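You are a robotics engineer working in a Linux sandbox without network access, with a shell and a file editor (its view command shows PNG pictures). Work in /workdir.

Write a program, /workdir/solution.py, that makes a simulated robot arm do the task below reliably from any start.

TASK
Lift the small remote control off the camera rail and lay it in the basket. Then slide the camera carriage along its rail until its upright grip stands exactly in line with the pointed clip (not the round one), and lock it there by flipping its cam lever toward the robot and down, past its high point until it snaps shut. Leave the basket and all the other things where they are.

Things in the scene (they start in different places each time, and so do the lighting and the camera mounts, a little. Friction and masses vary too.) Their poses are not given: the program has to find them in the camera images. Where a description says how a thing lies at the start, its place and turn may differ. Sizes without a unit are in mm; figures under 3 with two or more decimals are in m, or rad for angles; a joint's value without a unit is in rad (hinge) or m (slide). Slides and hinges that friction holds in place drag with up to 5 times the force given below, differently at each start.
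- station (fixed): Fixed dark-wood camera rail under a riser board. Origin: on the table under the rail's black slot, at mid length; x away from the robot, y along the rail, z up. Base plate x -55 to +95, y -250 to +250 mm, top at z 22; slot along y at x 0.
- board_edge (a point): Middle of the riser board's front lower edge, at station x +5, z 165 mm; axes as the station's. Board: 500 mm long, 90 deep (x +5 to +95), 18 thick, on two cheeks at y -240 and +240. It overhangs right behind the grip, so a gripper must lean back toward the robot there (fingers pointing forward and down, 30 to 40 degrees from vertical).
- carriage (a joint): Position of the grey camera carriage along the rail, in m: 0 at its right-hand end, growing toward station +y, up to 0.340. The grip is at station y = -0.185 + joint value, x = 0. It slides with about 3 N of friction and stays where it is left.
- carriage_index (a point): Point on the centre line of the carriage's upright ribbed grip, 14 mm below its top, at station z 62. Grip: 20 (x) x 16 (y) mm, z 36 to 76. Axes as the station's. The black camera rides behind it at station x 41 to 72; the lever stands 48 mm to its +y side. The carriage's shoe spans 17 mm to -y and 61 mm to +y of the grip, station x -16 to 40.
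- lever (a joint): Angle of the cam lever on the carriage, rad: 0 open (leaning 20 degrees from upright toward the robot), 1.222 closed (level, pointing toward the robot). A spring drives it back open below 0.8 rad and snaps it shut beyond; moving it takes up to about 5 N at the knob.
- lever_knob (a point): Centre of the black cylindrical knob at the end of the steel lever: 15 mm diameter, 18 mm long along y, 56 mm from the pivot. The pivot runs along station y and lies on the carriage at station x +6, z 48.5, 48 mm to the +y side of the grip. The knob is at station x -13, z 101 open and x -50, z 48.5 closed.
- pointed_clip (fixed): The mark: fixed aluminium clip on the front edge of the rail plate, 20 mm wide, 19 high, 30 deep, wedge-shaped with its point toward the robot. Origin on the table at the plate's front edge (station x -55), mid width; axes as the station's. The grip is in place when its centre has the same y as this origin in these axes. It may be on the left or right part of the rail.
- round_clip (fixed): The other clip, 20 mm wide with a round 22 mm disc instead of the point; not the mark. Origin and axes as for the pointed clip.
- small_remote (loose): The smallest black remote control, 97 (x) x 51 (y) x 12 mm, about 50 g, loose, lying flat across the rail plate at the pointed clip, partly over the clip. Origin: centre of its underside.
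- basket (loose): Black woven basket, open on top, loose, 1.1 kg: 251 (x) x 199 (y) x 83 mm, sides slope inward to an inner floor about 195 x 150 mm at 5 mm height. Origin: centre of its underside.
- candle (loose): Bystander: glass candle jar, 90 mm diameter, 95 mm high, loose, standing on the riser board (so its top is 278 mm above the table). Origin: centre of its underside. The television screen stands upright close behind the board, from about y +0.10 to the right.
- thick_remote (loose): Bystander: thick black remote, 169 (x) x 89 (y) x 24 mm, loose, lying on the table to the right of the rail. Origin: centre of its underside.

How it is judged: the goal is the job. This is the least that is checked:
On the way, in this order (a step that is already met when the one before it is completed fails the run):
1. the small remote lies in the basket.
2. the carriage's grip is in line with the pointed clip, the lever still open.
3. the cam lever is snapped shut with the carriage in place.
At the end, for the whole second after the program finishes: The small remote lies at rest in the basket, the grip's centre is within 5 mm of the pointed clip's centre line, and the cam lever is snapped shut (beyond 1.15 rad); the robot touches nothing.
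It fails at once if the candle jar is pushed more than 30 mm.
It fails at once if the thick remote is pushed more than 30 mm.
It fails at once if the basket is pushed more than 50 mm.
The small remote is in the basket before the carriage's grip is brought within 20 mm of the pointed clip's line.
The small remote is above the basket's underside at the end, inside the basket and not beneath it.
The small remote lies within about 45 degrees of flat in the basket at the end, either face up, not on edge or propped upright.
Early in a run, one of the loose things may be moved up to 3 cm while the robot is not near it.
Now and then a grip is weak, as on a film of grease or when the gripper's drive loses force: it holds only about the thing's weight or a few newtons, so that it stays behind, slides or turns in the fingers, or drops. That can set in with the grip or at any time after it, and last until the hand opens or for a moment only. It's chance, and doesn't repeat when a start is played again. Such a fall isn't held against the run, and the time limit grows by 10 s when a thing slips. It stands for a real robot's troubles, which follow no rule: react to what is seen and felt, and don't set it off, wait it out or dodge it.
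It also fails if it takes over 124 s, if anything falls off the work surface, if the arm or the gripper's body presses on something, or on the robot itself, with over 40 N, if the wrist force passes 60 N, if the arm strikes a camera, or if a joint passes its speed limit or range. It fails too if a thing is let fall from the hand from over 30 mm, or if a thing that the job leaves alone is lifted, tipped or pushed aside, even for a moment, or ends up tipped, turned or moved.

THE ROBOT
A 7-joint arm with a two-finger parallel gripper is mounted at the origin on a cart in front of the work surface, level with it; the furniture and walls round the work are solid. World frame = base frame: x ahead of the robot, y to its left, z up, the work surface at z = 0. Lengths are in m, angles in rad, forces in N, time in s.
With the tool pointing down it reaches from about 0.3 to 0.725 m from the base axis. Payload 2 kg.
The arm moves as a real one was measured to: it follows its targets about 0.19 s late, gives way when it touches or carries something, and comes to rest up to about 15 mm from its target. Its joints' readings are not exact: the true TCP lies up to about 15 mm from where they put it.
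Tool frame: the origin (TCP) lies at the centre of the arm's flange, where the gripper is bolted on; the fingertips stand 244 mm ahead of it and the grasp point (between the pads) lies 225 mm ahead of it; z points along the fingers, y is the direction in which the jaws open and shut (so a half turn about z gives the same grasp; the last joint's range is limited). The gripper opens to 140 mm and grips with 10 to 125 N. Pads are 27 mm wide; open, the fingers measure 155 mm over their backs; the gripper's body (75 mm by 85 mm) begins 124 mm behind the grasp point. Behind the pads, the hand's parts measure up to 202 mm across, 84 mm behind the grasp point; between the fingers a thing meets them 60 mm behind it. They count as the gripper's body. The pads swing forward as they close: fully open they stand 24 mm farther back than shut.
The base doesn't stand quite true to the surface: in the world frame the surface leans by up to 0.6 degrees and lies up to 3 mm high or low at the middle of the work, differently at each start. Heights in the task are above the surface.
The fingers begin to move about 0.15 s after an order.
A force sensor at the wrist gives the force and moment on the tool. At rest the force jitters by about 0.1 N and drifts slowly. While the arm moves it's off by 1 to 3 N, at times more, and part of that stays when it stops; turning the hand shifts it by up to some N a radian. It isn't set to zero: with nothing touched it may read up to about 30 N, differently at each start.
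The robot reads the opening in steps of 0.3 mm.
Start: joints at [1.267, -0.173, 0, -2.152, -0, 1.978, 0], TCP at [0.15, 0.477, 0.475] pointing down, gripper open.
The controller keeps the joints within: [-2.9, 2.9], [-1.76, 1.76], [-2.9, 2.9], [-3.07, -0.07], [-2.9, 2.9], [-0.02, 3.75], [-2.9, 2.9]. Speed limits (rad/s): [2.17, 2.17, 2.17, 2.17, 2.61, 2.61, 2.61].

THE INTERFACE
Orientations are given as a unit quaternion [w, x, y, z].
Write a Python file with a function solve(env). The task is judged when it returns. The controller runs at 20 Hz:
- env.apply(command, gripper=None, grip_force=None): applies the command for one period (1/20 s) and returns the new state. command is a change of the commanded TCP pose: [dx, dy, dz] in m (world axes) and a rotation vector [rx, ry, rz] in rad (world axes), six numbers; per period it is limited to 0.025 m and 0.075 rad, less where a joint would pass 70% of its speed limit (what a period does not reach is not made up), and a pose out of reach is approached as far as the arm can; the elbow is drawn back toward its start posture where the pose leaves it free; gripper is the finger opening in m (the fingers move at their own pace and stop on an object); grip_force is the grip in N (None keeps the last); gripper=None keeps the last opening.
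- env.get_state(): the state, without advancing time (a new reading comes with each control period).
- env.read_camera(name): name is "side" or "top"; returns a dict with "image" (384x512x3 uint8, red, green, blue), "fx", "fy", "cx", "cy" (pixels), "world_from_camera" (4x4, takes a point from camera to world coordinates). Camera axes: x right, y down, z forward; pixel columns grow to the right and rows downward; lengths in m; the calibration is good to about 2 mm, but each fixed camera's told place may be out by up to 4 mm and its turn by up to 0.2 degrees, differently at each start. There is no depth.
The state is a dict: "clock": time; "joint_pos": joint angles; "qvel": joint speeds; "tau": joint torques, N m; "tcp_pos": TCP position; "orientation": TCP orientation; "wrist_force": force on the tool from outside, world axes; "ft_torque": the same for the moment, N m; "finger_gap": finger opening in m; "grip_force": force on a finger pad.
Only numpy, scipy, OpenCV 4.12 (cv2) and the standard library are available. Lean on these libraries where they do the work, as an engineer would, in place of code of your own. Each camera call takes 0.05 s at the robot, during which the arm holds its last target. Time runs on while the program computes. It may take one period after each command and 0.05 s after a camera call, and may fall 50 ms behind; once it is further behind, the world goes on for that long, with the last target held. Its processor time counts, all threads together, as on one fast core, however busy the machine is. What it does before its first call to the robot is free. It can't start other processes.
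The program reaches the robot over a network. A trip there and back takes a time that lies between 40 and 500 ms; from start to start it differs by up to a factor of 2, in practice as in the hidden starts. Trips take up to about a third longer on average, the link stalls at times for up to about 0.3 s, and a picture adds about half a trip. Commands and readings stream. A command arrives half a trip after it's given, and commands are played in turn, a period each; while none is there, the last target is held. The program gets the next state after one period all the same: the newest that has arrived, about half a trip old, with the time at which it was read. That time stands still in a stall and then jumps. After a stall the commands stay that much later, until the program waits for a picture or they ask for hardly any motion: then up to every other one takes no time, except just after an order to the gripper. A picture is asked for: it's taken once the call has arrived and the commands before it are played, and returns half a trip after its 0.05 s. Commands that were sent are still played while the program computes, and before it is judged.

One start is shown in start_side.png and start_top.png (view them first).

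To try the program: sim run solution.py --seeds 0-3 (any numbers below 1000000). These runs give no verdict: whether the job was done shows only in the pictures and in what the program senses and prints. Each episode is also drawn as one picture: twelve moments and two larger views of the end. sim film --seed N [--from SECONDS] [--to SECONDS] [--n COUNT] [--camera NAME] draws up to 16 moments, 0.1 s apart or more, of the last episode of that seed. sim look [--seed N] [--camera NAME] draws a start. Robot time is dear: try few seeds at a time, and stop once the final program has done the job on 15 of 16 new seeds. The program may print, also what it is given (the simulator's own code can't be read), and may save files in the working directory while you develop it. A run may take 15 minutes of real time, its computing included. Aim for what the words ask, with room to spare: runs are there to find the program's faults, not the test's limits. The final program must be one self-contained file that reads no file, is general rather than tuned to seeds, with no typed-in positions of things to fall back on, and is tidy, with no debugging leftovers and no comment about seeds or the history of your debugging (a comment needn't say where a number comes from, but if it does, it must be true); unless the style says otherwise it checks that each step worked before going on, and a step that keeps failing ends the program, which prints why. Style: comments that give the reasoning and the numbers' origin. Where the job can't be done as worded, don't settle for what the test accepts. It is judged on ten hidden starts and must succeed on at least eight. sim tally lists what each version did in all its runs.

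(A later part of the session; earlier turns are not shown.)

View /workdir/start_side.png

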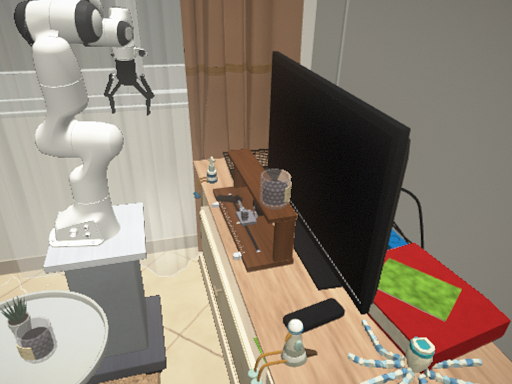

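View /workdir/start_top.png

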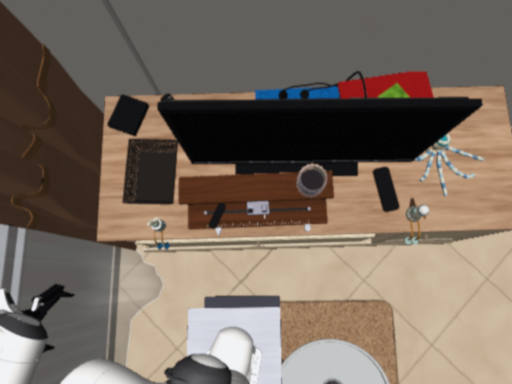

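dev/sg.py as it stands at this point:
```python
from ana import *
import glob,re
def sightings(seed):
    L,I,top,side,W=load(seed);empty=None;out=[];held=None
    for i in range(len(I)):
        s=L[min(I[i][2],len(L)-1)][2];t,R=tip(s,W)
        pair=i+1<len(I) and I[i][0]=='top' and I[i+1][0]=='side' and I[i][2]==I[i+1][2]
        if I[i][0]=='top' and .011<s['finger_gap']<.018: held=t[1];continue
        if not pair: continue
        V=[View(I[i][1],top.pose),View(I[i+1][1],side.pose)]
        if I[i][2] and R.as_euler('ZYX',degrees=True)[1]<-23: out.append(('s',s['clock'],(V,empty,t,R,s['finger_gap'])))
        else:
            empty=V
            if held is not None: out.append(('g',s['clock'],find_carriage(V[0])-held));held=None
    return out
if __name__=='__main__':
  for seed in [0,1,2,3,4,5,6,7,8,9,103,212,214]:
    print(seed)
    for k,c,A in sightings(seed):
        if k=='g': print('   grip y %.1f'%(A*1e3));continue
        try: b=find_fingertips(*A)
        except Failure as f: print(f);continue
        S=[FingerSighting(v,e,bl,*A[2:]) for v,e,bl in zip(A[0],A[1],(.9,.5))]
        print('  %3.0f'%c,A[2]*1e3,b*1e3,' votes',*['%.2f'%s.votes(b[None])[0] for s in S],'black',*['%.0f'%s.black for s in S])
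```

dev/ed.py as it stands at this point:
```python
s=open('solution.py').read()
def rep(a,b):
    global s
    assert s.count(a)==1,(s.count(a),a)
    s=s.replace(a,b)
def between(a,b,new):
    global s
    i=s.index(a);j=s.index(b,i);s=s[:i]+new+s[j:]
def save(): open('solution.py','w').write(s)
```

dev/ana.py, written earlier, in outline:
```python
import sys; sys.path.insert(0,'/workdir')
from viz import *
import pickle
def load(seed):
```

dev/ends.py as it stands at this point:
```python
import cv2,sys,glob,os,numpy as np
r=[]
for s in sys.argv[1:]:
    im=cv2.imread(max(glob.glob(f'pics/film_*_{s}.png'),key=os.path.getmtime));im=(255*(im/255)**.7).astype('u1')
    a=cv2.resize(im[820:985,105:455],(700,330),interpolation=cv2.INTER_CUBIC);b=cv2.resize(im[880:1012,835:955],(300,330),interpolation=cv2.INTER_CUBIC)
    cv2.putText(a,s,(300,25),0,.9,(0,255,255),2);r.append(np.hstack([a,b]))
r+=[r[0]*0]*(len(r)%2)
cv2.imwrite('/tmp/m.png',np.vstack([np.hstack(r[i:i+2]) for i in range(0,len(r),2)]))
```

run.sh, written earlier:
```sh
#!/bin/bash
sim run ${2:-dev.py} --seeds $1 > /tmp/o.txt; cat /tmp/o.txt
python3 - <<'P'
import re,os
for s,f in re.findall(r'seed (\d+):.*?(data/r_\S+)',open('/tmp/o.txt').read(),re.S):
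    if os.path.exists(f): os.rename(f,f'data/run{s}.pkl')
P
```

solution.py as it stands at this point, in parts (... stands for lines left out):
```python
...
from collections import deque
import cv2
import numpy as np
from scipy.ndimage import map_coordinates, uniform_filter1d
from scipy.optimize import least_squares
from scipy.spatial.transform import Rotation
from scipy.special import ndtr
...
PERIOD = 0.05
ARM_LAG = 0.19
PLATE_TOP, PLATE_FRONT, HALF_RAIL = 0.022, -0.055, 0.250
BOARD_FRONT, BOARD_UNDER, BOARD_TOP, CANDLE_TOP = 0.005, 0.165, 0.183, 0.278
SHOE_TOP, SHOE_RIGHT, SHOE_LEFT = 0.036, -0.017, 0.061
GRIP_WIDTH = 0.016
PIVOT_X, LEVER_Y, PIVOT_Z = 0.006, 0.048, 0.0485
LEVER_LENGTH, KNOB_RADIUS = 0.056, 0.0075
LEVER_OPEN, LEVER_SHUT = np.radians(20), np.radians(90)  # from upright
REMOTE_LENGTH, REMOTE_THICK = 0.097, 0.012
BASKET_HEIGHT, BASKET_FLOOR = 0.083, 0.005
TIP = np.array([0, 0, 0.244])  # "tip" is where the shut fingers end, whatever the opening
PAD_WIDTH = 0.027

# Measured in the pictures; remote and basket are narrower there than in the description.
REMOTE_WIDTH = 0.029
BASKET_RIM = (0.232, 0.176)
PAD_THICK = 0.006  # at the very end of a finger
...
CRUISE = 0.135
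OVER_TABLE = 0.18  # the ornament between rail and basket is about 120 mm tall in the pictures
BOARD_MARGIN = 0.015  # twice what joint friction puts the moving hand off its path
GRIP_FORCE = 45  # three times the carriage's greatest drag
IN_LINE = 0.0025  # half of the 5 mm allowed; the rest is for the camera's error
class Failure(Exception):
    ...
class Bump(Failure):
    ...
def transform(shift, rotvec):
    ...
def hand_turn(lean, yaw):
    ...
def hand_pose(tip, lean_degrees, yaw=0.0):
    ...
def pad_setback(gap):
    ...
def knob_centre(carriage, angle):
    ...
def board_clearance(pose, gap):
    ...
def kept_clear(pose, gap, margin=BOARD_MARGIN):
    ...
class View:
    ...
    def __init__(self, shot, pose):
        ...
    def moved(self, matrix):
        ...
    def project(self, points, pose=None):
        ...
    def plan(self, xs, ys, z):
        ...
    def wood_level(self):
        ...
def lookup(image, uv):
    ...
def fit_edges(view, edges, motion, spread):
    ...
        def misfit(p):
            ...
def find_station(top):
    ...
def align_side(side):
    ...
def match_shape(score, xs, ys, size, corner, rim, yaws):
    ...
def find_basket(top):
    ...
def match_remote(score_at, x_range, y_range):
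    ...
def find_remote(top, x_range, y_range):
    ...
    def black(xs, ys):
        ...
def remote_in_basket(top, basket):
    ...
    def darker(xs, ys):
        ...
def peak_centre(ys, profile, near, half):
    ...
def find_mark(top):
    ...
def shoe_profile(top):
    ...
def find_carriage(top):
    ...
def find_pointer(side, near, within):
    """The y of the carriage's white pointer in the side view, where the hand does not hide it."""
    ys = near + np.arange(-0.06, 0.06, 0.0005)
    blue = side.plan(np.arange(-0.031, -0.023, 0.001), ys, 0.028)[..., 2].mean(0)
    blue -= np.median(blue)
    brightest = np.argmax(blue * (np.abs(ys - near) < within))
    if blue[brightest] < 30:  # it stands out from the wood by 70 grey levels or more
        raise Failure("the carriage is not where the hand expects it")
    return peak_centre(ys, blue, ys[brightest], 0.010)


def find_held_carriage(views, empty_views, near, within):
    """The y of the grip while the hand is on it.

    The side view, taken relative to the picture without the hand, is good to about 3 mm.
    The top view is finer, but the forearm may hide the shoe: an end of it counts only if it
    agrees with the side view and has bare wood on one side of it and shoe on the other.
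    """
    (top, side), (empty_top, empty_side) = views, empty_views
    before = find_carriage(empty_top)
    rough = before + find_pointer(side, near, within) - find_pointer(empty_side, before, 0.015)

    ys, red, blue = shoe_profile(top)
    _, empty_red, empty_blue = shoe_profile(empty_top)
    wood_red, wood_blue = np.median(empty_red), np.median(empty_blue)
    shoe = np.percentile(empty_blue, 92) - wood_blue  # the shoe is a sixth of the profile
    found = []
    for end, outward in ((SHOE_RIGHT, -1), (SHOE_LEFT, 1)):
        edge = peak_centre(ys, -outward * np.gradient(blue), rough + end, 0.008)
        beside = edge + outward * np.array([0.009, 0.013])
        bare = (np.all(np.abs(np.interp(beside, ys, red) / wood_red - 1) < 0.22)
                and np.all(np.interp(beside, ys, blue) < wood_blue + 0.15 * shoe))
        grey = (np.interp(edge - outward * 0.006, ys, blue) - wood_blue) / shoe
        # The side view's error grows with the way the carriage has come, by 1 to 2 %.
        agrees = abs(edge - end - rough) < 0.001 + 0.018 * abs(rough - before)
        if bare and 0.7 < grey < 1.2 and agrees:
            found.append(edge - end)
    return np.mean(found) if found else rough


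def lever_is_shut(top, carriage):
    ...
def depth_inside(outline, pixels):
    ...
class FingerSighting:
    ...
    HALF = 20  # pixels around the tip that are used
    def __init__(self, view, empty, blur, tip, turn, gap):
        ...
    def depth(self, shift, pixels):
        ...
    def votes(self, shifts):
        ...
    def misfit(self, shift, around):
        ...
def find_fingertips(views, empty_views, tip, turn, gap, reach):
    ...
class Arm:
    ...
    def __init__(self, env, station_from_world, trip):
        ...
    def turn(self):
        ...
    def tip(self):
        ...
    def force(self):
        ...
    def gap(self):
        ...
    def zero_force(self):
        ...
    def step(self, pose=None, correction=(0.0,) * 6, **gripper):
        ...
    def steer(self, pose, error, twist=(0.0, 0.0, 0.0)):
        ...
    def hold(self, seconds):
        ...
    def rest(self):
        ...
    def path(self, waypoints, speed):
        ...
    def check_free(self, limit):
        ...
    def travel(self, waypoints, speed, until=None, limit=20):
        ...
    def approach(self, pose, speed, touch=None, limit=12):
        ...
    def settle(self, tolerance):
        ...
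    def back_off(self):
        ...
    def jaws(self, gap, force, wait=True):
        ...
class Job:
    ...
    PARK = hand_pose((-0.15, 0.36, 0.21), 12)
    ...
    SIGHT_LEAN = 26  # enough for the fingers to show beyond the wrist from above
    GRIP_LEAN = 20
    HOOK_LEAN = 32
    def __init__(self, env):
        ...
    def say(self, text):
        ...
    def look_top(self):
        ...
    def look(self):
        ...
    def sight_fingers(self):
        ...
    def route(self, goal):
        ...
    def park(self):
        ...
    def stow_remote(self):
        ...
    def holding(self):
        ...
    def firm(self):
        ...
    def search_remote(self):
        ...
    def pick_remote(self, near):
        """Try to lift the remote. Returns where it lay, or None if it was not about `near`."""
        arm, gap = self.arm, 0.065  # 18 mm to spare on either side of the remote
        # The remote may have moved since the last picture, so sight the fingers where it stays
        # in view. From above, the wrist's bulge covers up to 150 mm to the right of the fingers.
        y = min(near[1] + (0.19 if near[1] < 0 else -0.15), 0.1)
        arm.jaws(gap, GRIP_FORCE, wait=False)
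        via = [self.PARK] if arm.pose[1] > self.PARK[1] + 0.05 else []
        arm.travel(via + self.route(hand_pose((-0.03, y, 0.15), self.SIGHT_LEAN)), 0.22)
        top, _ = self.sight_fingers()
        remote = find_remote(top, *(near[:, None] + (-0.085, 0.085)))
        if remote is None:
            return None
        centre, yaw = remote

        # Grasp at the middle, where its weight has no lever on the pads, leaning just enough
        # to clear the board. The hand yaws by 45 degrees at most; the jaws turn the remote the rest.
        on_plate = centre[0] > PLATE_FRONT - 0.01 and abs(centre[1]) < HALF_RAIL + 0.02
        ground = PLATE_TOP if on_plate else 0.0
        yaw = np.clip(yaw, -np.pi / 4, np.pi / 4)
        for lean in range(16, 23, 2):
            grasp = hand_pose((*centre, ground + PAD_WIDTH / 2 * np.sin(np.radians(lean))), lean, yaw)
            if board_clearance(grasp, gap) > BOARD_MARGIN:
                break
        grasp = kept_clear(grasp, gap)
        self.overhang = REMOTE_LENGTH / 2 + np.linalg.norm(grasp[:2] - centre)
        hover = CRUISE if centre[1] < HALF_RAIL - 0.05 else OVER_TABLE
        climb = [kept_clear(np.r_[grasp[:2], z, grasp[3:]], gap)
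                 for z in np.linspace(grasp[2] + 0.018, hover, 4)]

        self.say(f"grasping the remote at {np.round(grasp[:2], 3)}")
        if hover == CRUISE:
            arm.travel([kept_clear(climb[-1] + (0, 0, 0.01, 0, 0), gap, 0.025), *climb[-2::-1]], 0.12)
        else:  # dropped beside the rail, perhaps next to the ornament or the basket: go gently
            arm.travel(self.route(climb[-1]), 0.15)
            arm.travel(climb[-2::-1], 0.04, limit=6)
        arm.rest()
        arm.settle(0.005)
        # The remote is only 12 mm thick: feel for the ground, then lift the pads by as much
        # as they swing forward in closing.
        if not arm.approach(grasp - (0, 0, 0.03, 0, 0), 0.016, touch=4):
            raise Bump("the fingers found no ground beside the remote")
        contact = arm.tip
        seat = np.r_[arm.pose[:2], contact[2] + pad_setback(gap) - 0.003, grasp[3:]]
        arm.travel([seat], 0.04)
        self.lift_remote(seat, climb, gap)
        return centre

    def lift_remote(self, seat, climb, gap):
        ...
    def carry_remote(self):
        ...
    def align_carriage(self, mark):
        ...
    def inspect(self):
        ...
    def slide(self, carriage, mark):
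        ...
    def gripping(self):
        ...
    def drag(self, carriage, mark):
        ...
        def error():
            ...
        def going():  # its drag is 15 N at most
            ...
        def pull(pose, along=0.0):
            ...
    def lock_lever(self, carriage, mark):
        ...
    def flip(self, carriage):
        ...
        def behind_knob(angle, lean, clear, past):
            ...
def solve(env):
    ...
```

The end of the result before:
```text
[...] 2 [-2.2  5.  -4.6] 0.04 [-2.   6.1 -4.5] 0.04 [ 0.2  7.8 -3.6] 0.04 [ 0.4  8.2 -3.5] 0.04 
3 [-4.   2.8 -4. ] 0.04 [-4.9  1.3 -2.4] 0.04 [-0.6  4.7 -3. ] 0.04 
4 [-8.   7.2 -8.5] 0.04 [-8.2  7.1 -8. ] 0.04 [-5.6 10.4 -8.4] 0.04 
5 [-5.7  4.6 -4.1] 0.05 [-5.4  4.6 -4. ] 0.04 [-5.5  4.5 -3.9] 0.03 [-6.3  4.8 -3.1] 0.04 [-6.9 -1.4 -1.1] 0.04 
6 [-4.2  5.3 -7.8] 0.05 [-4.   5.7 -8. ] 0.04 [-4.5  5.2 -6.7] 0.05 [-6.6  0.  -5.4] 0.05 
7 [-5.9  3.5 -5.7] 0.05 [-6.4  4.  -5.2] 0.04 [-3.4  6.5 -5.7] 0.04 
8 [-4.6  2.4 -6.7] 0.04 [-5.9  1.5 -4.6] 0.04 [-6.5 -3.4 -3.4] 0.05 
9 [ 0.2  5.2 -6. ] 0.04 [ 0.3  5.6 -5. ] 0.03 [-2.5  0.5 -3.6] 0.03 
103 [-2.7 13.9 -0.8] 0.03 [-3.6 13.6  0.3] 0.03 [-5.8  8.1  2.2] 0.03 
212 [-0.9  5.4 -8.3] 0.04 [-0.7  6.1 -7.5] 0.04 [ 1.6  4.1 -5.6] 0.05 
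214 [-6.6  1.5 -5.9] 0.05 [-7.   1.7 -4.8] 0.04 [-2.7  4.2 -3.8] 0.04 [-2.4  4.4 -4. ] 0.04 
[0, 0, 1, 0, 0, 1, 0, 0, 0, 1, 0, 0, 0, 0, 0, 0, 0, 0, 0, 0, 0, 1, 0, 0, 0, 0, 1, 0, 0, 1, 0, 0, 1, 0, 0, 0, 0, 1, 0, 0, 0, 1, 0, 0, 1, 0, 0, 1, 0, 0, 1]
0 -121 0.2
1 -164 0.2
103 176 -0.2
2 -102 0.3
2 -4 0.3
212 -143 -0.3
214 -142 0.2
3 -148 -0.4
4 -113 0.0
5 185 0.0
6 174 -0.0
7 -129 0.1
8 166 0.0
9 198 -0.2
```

```bash
cd /workdir/dev; cat > sg3.py <<'P'
from sg import *
rng=np.random.default_rng(0);rows=[]
for seed in [0,1,2,3,4,5,6,7,8,9,103,212,214]:
    b=np.zeros(3);print(seed,end=' ')
    for k,c,A in sightings(seed):
        if k=='g': continue
        R=[]
        for _ in range(8):
            d=b+rng.uniform(-.004,.004,3)
            R.append(d+find_fingertips(A[0],A[1],A[2]+d,A[3],A[4],.014 if b.any() else .026))
        R=np.array(R);b=np.median(R,0);print(np.ptp(R,axis=0)*1e3,end=' ')
        if np.ptp(R,axis=0).max()>.003: rows+=[np.hstack([overlay(*A,R[R[:,2].argmin()],str(seed)),overlay(*A,R[R[:,2].argmax()],str(seed))])]
    print()
cv2.imwrite('/tmp/m.png',np.vstack(rows))
P
python3 sg3.py
```

View /tmp/m.png

```text
0 [0.1 0.1 0.2] [2.6 0.1 7.8] [0. 0. 0.] 
1 [0. 0. 0.] [0. 0. 0.] [0.  0.  0.1] 
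2 [0.2 0.2 0.2] [0. 0. 0.] [0. 0. 0.] [0.1 0.  0. ] 
3 [0.2 0.  0.1] [0. 0. 0.] [0.1 0.  0.2] 
4 [0.2 0.  0.5] [0. 0. 0.] [0.  0.  0.1] 
5 [0.1 0.  0.4] [0.  0.1 0. ] [0.2 0.  0.1] [0.  0.1 0.1] [0. 0. 0.] 
6 [0.1 0.  0.1] [0. 0. 0.] [0. 0. 0.] [0. 0. 0.] 
7 [0. 0. 0.] [0.  0.1 0. ] [0.  0.1 0. ] 
8 [0.1 0.  0.1] [0.1 0.  0. ] [0.4 0.2 0.9] 
9 [0.1 0.  0.1] [0.1 0.  0.1] [0. 0. 0.] 
103 [0.  0.1 0.1] [0. 0. 0.] [0.1 0.  0.1] 
212 [0. 0. 0.] [0.  0.1 0. ] [0.2 0.4 0.3] 
214 [0. 0. 0.] [0. 0. 0.] [0.  0.1 0.1] [0. 0. 0.]
```

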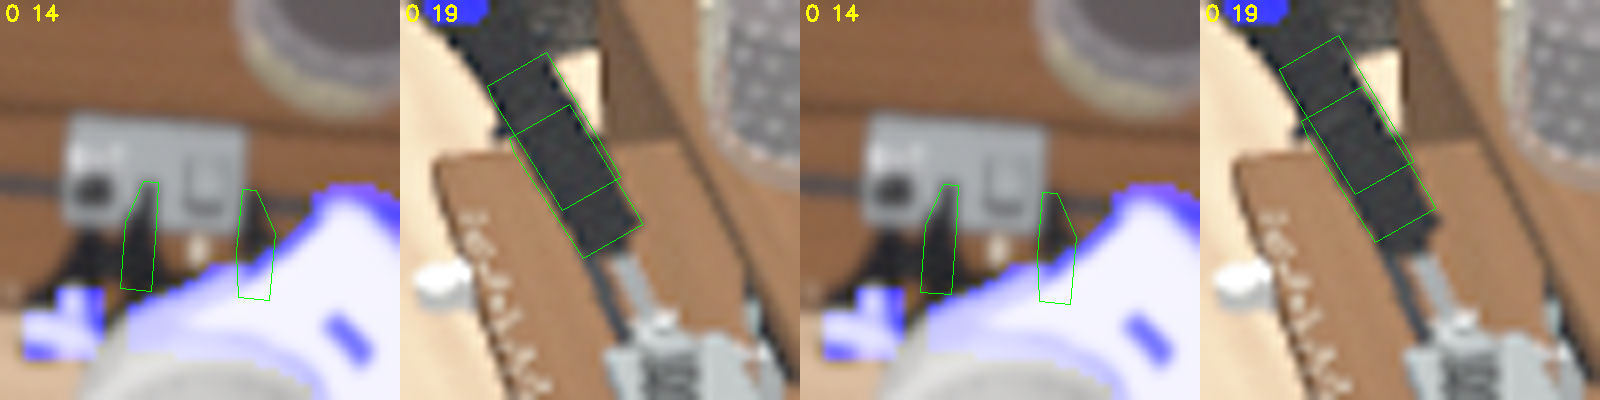

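```bash
cd /workdir && PYTHONPATH=dev python3 - <<'P'
from ed import *
rep('''    """The y of the carriage's white pointer in the side view, where the hand does not hide it."""''',
'''    """The y of the carriage's white pointer in the side view, or None."""''')
rep('''        raise Failure("the carriage is not where the hand expects it")
''','''        return None
''')
rep('''    """The y of the grip while the hand is on it.
''','''    """The y of the grip while the hand is on it, or `near` if neither camera sees the carriage.
''')
rep('''    rough = before + find_pointer(side, near, within) - find_pointer(empty_side, before, 0.015)
''','''    now, then = find_pointer(side, near, within), find_pointer(empty_side, before, 0.015)
    rough = near if None in (now, then) else before + now - then
''')
rep("it stands out from the wood by 70 grey levels or more","it stands out from the wood by about 70 to 150 grey levels")
rep("by 1 to 2 %.","by up to 1.8 %.")
save()
P
sed -i 's/>86/>125/' dev.py; ./run.sh 212,214,103
```

```text
seed 212: ran (82.96 s, 0.05 s of it while the program computed)
  peaks (forces smoothed over 0.04 s; joint_speed as a share of its limit): {'wrist_N': 14.1, 'joint_speed': 0.33}
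  printed:
      8.0 s  grasping the remote at [-0.018 -0.163]
     36.6 s  the remote lies in the basket
     64.7 s  the grip is +0.7 mm from the mark
     80.5 s  the lever is shut, the grip +0.8 mm from the mark
     80.5 s  done
    data/r_1799219595.628.pkl
seed 214: ran (83.58 s, 0.09 s of it while the program computed)
  peaks (forces smoothed over 0.04 s; joint_speed as a share of its limit): {'wrist_N': 13.57, 'joint_speed': 0.37}
  printed:
      8.3 s  grasping the remote at [-0.024 -0.154]
     36.7 s  the remote lies in the basket
     63.9 s  the grip is -0.9 mm from the mark
     80.9 s  the lever is shut, the grip -0.8 mm from the mark
     80.9 s  done
    data/r_1799219593.852.pkl
seed 103: ran (80.26 s, 0.07 s of it while the program computed)
  peaks (forces smoothed over 0.04 s; joint_speed as a share of its limit): {'wrist_N': 25.1, 'joint_speed': 0.5}
  printed:
      8.6 s  grasping the remote at [-0.017  0.116]
     33.9 s  the remote lies in the basket
     61.7 s  the grip is -1.5 mm from the mark
     77.7 s  the lever is shut, the grip -1.5 mm from the mark
     77.7 s  done
    data/r_1799219589.976.pkl
seed 103 drawn, picture: /workdir/pics/film_76_103.png
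seed 212 drawn, picture: /workdir/pics/film_76_212.png
seed 214 drawn, picture: /workdir/pics/film_76_214.png
3 run
```

```bash
cd /workdir/dev; cat > hs.py <<'P'
from ana import *
r=[]
for seed in (212,214,103):
    L,I,top,side,W=load(seed);empty=None
    for i in range(len(I)-1):
        if not(I[i][0]=='top' and I[i+1][0]=='side' and I[i][2]==I[i+1][2]): continue
        s=L[min(I[i][2],len(L)-1)][2];t,R=tip(s,W);V=[View(I[i][1],top.pose),View(I[i+1][1],side.pose)]
        if .011<s['finger_gap']<.018:
            b=find_carriage(empty[0]);n=find_pointer(V[1],t[1]+.005,.02)
            print(seed,'read %.1f rough %.1f held %.1f'%(t[1]*1e3,1e3*(b+n-find_pointer(empty[1],b,.015)),1e3*find_held_carriage(V,empty,t[1]+.005,.02)))
            u,v=V[1].project(np.array([0,t[1],.05])).astype(int)
            r.append(cv2.resize(V[1].image[v-30:v+30,u-30:u+30,::-1].astype('u1'),None,fx=4,fy=4,interpolation=cv2.INTER_CUBIC))
        elif R.as_euler('ZYX',degrees=True)[1]>-23 and I[i][2]: empty=V;print('  free %.1f'%(1e3*find_carriage(V[0])))
cv2.imwrite('/tmp/m.png',np.hstack(r))
P
python3 hs.py
```

View /tmp/m.png

```text
  free -28.3
212 read -157.5 rough -150.9 held -150.9
212 read -164.6 rough -158.2 held -158.2
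  free -158.0
  free -157.9
  free -18.5
214 read -150.9 rough -147.9 held -145.6
214 read -164.9 rough -162.0 held -159.4
  free -160.6
  free -160.6
  free -61.4
103 read 96.9 rough 108.5 held 108.9
103 read 103.8 rough 115.6 held 115.6
  free 114.9
  free 114.9
```

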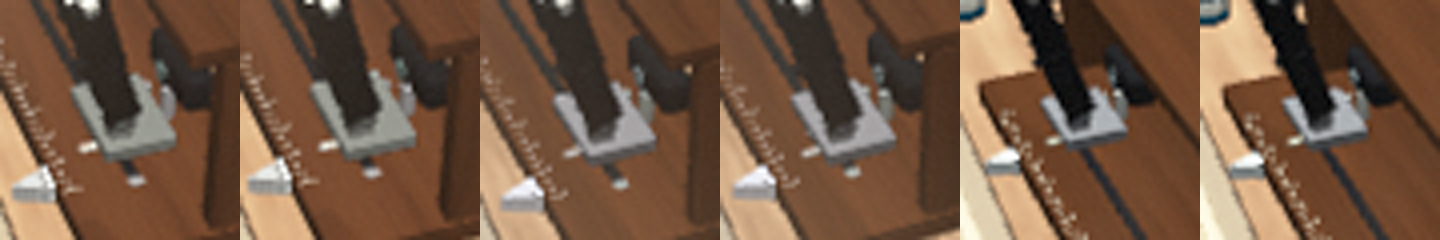

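```bash
cd /workdir && rm -rf dev.py run.sh data __pycache__ && sim run solution.py --seeds 300-307 && python3 dev/ends.py 300 301 302 303 304 305 306 307; sim tally | tail -1
```

View /tmp/m.png

```text
seed 300: ran (79.14 s, 0.06 s of it while the program computed)
  peaks (forces smoothed over 0.04 s; joint_speed as a share of its limit): {'wrist_N': 14.3, 'joint_speed': 0.32}
  printed:
      7.8 s  grasping the remote at [-0.012 -0.165]
     34.9 s  the remote lies in the basket
     61.3 s  the grip is +0.1 mm from the mark
     76.9 s  the lever is shut, the grip -0.0 mm from the mark
     76.9 s  done
seed 301: ran (79.07 s, 0.07 s of it while the program computed)
  peaks (forces smoothed over 0.04 s; joint_speed as a share of its limit): {'wrist_N': 14.1, 'joint_speed': 0.35}
  printed:
      7.5 s  grasping the remote at [-0.02  -0.157]
     35.8 s  the remote lies in the basket
     61.8 s  the grip is +2.2 mm from the mark
     76.8 s  the lever is shut, the grip +2.2 mm from the mark
     76.8 s  done
seed 302: ran (82.53 s, 0.08 s of it while the program computed)
  peaks (forces smoothed over 0.04 s; joint_speed as a share of its limit): {'wrist_N': 24.63, 'joint_speed': 0.33}
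  printed:
      8.9 s  grasping the remote at [-0.025  0.121]
     34.2 s  the remote lies in the basket
     62.9 s  the grip is -0.8 mm from the mark
     79.8 s  the lever is shut, the grip -0.7 mm from the mark
     79.8 s  done
seed 303: ran (77.4 s, 0.05 s of it while the program computed)
  peaks (forces smoothed over 0.04 s; joint_speed as a share of its limit): {'wrist_N': 13.53, 'joint_speed': 0.37}
  printed:
      7.4 s  grasping the remote at [-0.019 -0.164]
     33.9 s  the remote lies in the basket
     60.0 s  the grip is +2.0 mm from the mark
     75.2 s  the lever is shut, the grip +2.0 mm from the mark
     75.2 s  done
seed 304: ran (79.27 s, 0.12 s of it while the program computed)
  peaks (forces smoothed over 0.04 s; joint_speed as a share of its limit): {'wrist_N': 19.88, 'joint_speed': 0.33}
  printed:
      8.2 s  grasping the remote at [-0.025  0.137]
     32.6 s  the remote lies in the basket
     60.7 s  the grip is -0.2 mm from the mark
     76.8 s  the lever is shut, the grip -0.2 mm from the mark
     76.8 s  done
seed 305: ran (84.17 s, 0.07 s of it while the program computed)
  peaks (forces smoothed over 0.04 s; joint_speed as a share of its limit): {'wrist_N': 18.24, 'joint_speed': 0.26}
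  printed:
      8.3 s  grasping the remote at [-0.028 -0.162]
     34.9 s  the remote lies in the basket
     64.5 s  the grip is +0.6 mm from the mark
     81.4 s  the lever is shut, the grip +0.8 mm from the mark
     81.4 s  done
seed 306: ran (84.11 s, 0.05 s of it while the program computed)
  peaks (forces smoothed over 0.04 s; joint_speed as a share of its limit): {'wrist_N': 13.79, 'joint_speed': 0.34}
  printed:
      8.3 s  grasping the remote at [-0.025 -0.163]
     36.2 s  the remote lies in the basket
     65.6 s  the grip is -0.8 mm from the mark
     81.4 s  the lever is shut, the grip -0.7 mm from the mark
     81.4 s  done
seed 307: ran (81.65 s, 0.07 s of it while the program computed)
  peaks (forces smoothed over 0.04 s; joint_speed as a share of its limit): {'wrist_N': 13.31, 'joint_speed': 0.31}
  printed:
      8.1 s  grasping the remote at [-0.026 -0.174]
     35.9 s  the remote lies in the basket
     63.2 s  the grip is -0.2 mm from the mark
     79.3 s  the lever is shut, the grip -0.1 mm from the mark
     79.3 s  done
seed 300 drawn, picture: /workdir/pics/film_84_300.png
seed 301 drawn, picture: /workdir/pics/film_84_301.png
seed 302 drawn, picture: /workdir/pics/film_84_302.png
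seed 303 drawn, picture: /workdir/pics/film_84_303.png
seed 304 drawn, picture: /workdir/pics/film_84_304.png
seed 305 drawn, picture: /workdir/pics/film_84_305.png
seed 306 drawn, picture: /workdir/pics/film_84_306.png
seed 307 drawn, picture: /workdir/pics/film_84_307.png
8 run
version 11, solution.py as it stands: 8 runs, on seeds 300-307; peak wrist force 25 N, highest fall 0 mm, largest shift of a thing to be left alone 0 mm
```

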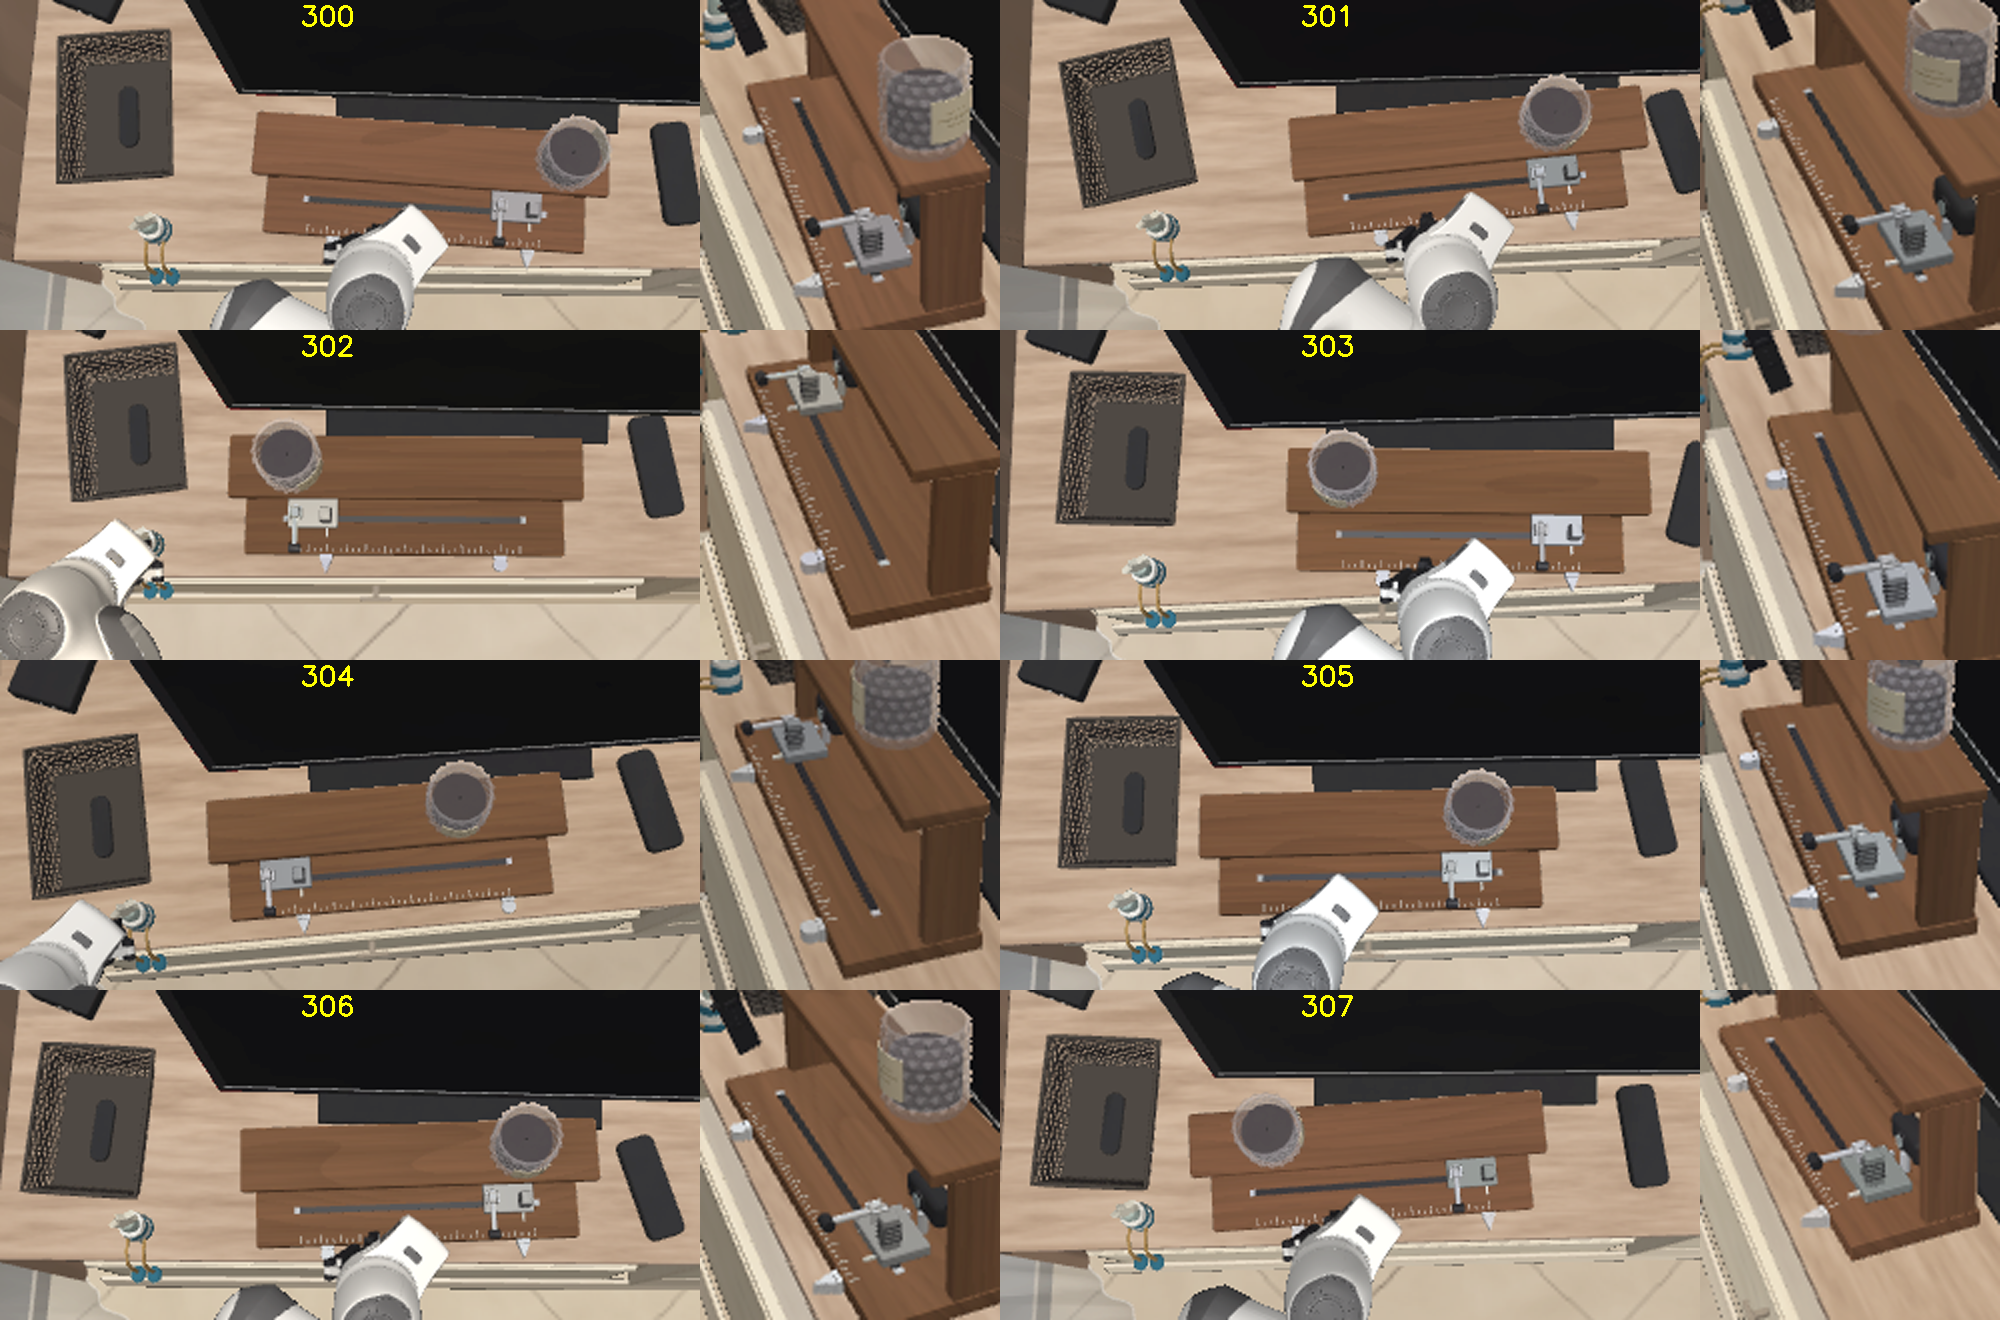

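```bash
cd /workdir && sim run solution.py --seeds 308-315 && python3 dev/ends.py 308 309 310 311 312 313 314 315; sim tally | tail -1
```

View /tmp/m.png

```text
seed 308: ran (104.92 s, 0.05 s of it while the program computed)
  peaks (forces smoothed over 0.04 s; joint_speed as a share of its limit): {'wrist_N': 15.52, 'joint_speed': 0.33}
  printed:
      8.1 s  grasping the remote at [-0.024  0.119]
     32.6 s  the remote lies in the basket
     60.0 s  the grip is -3.0 mm from the mark
     87.0 s  the grip is -0.2 mm from the mark
    102.6 s  the lever is shut, the grip -0.1 mm from the mark
    102.6 s  done
seed 309: ran (82.26 s)
  peaks (forces smoothed over 0.04 s; joint_speed as a share of its limit): {'wrist_N': 20.6, 'joint_speed': 0.33}
  printed:
      8.7 s  grasping the remote at [-0.018  0.127]
     33.6 s  the remote lies in the basket
     63.0 s  the grip is -0.7 mm from the mark
     79.6 s  the lever is shut, the grip -0.6 mm from the mark
     79.6 s  done
seed 310: ran (81.21 s, 0.06 s of it while the program computed)
  peaks (forces smoothed over 0.04 s; joint_speed as a share of its limit): {'wrist_N': 14.06, 'joint_speed': 0.33}
  printed:
      8.6 s  grasping the remote at [-0.021  0.123]
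     32.9 s  the remote lies in the basket
     61.6 s  the grip is -0.3 mm from the mark
     78.5 s  the lever is shut, the grip -0.4 mm from the mark
     78.5 s  done
seed 311: ran (79.68 s, 0.12 s of it while the program computed)
  peaks (forces smoothed over 0.04 s; joint_speed as a share of its limit): {'wrist_N': 18.75, 'joint_speed': 0.34}
  printed:
      8.4 s  grasping the remote at [-0.026  0.136]
     33.3 s  the remote lies in the basket
     61.0 s  the grip is -0.2 mm from the mark
     77.4 s  the lever is shut, the grip -0.4 mm from the mark
     77.4 s  done
seed 312: ran (85.12 s, 0.08 s of it while the program computed)
  peaks (forces smoothed over 0.04 s; joint_speed as a share of its limit): {'wrist_N': 14.1, 'joint_speed': 0.3}
  printed:
      8.8 s  grasping the remote at [-0.021 -0.146]
     36.0 s  the remote lies in the basket
     64.8 s  the grip is -1.6 mm from the mark
     82.3 s  the lever is shut, the grip -1.6 mm from the mark
     82.3 s  done
seed 313: ran (87.95 s, 0.07 s of it while the program computed)
  peaks (forces smoothed over 0.04 s; joint_speed as a share of its limit): {'wrist_N': 16.47, 'joint_speed': 0.42}
  printed:
      8.4 s  grasping the remote at [-0.016 -0.151]
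     35.7 s  the remote lies in the basket
     66.4 s  the grip is -0.3 mm from the mark
     85.2 s  the lever is shut, the grip -0.4 mm from the mark
     85.2 s  done
seed 314: ran (76.97 s, 0.06 s of it while the program computed)
  peaks (forces smoothed over 0.04 s; joint_speed as a share of its limit): {'wrist_N': 13.28, 'joint_speed': 0.33}
  printed:
      8.0 s  grasping the remote at [-0.013  0.124]
     32.1 s  the remote lies in the basket
     59.8 s  the grip is -1.0 mm from the mark
     74.7 s  the lever is shut, the grip -1.0 mm from the mark
     74.7 s  done
seed 315: ran (82.41 s, 0.06 s of it while the program computed)
  peaks (forces smoothed over 0.04 s; joint_speed as a share of its limit): {'wrist_N': 18.64, 'joint_speed': 0.33}
  printed:
      8.5 s  grasping the remote at [-0.023  0.144]
     32.7 s  the remote lies in the basket
     62.7 s  the grip is -1.3 mm from the mark
     79.7 s  the lever is shut, the grip -1.3 mm from the mark
     79.7 s  done
seed 308 drawn, picture: /workdir/pics/film_92_308.png
seed 309 drawn, picture: /workdir/pics/film_92_309.png
seed 310 drawn, picture: /workdir/pics/film_92_310.png
seed 311 drawn, picture: /workdir/pics/film_92_311.png
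seed 312 drawn, picture: /workdir/pics/film_92_312.png
seed 313 drawn, picture: /workdir/pics/film_92_313.png
seed 314 drawn, picture: /workdir/pics/film_92_314.png
seed 315 drawn, picture: /workdir/pics/film_92_315.png
8 run
version 11, solution.py as it stands: 16 runs, on seeds 300-315; peak wrist force 25 N, highest fall 0 mm, largest shift of a thing to be left alone 0 mm
```

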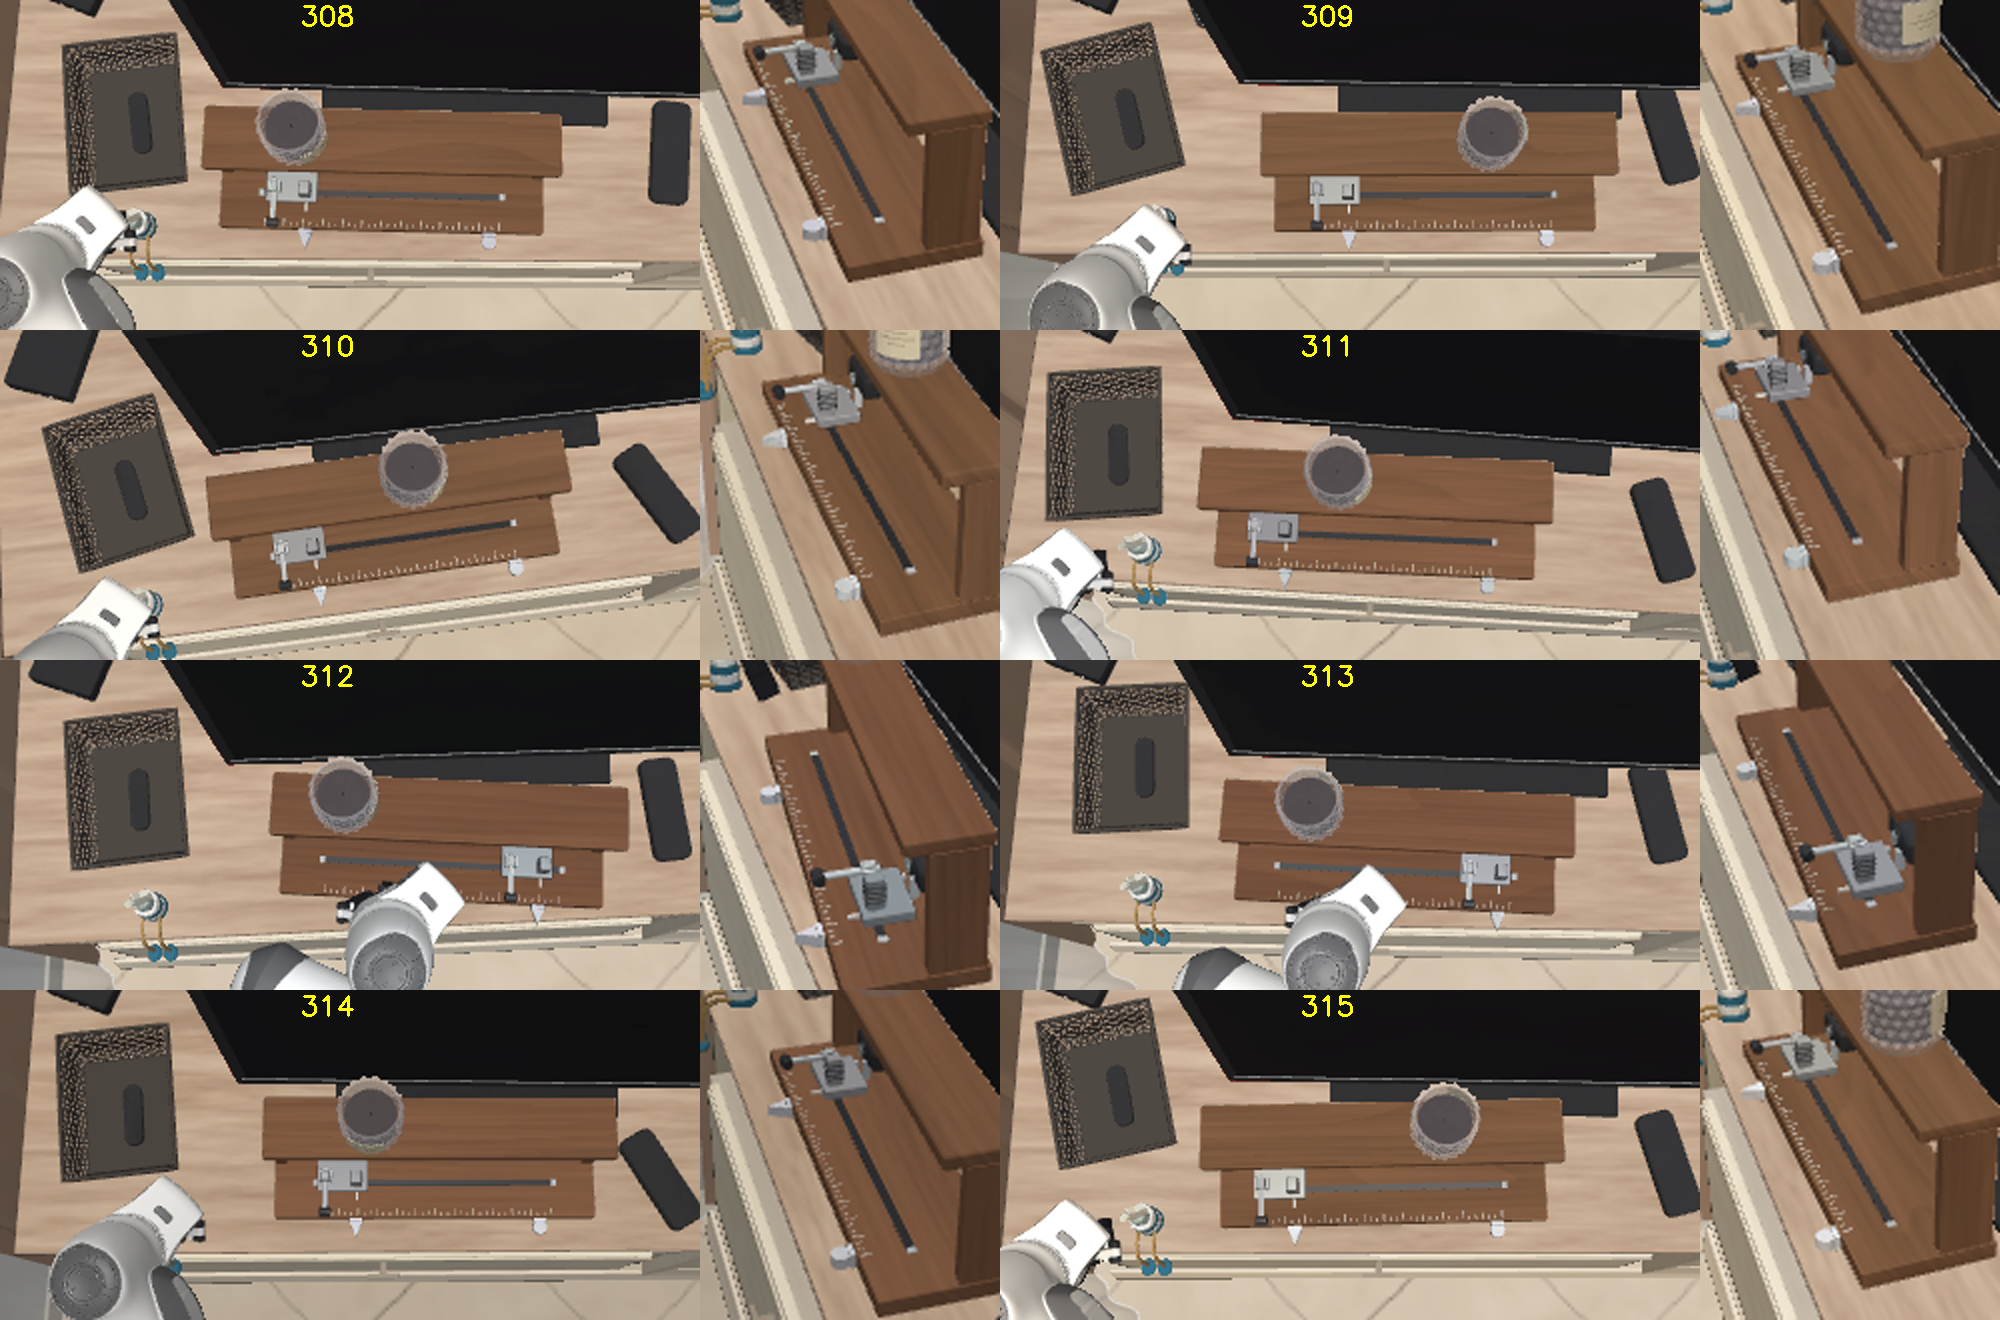

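```bash
cd /workdir && grep -niE "seed|debug|dbg|todo|open\(|pickle" solution.py; python3 - <<'P'
import ast,re
s=open('solution.py').read();t=ast.parse(s)
names=[n.name for n in ast.walk(t) if isinstance(n,(ast.FunctionDef,ast.ClassDef))]+re.findall(r'\b[A-Z][A-Z_]{2,}\b',s)
print('unused:',[n for n in set(names) if len(re.findall(r'\b'+n+r'\b',s))<2], 'lines',s.count('\n'),'max',max(map(len,s.splitlines())))
P
rm -rf __pycache__; ls; sim tally | tail -4
```

```text
unused: ['BORDER_REPLICATE', 'MORPH_CLOSE', 'CC_STAT_AREA', 'TM_CCORR', 'INTER_LINEAR', 'solve', 'LEVER_SHUT'] lines 997 max 106
dev
pics
solution.py
start_side.png
start_top.png
version 8, solution.py: 16 runs, on seeds 200-215; peak wrist force 20 N, highest fall 0 mm, largest shift of a thing to be left alone 0 mm
version 9, dev.py: 2 runs, on seeds 212,214; peak wrist force 30 N, highest fall 0 mm, largest shift of a thing to be left alone 0 mm
version 10, dev.py: 3 runs, on seeds 103,212,214; peak wrist force 25 N, highest fall 0 mm, largest shift of a thing to be left alone 0 mm
version 11, solution.py as it stands: 16 runs, on seeds 300-315; peak wrist force 25 N, highest fall 0 mm, largest shift of a thing to be left alone 0 mm
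```

```bash
cd /workdir && sed -i 's/^LEVER_OPEN, LEVER_SHUT = np.radians(20), np.radians(90)  # from upright/LEVER_OPEN = np.radians(20)  # from upright/' solution.py && grep -n "LEVER_SHUT\|^LEVER_OPEN" solution.py; sim run solution.py --seeds 316 && python3 dev/ends.py 316; sim tally | tail -1; rm -rf __pycache__
```

View /tmp/m.png

```text
26:LEVER_OPEN = np.radians(20)  # from upright
seed 316: ran (83.6 s, 0.07 s of it while the program computed)
  peaks (forces smoothed over 0.04 s; joint_speed as a share of its limit): {'wrist_N': 14.19, 'joint_speed': 0.33}
  printed:
      8.9 s  grasping the remote at [-0.011  0.141]
     35.1 s  the remote lies in the basket
     63.9 s  the grip is -0.7 mm from the mark
     80.9 s  the lever is shut, the grip -0.8 mm from the mark
     80.9 s  done
seed 316 drawn, picture: /workdir/pics/film_93_316.png
1 run
version 12, solution.py as it stands: 1 runs, on seeds 316; peak wrist force 14 N, highest fall 0 mm, largest shift of a thing to be left alone 0 mm
```

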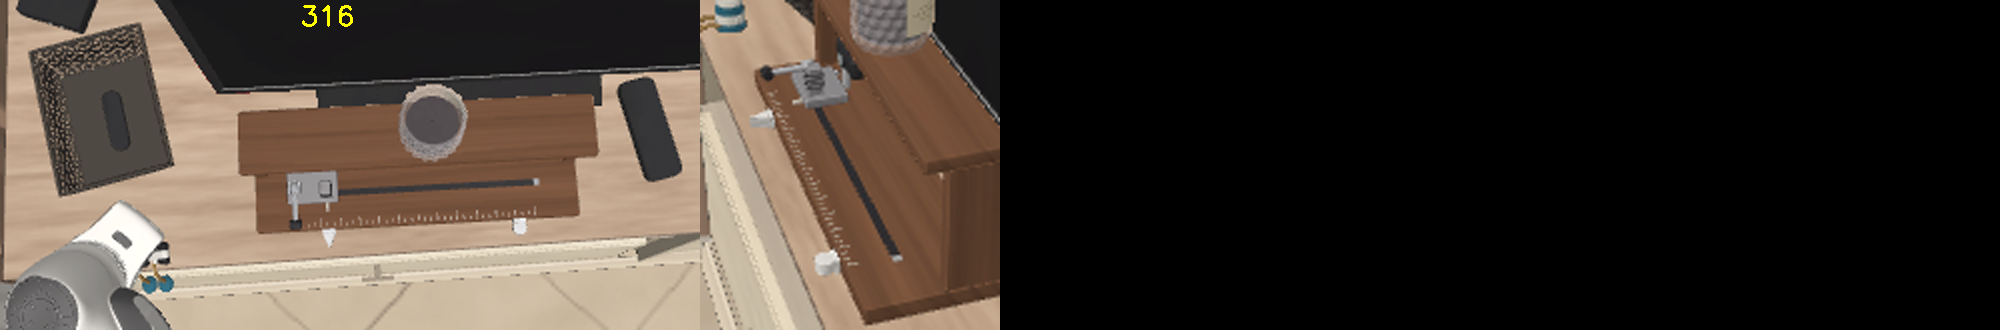

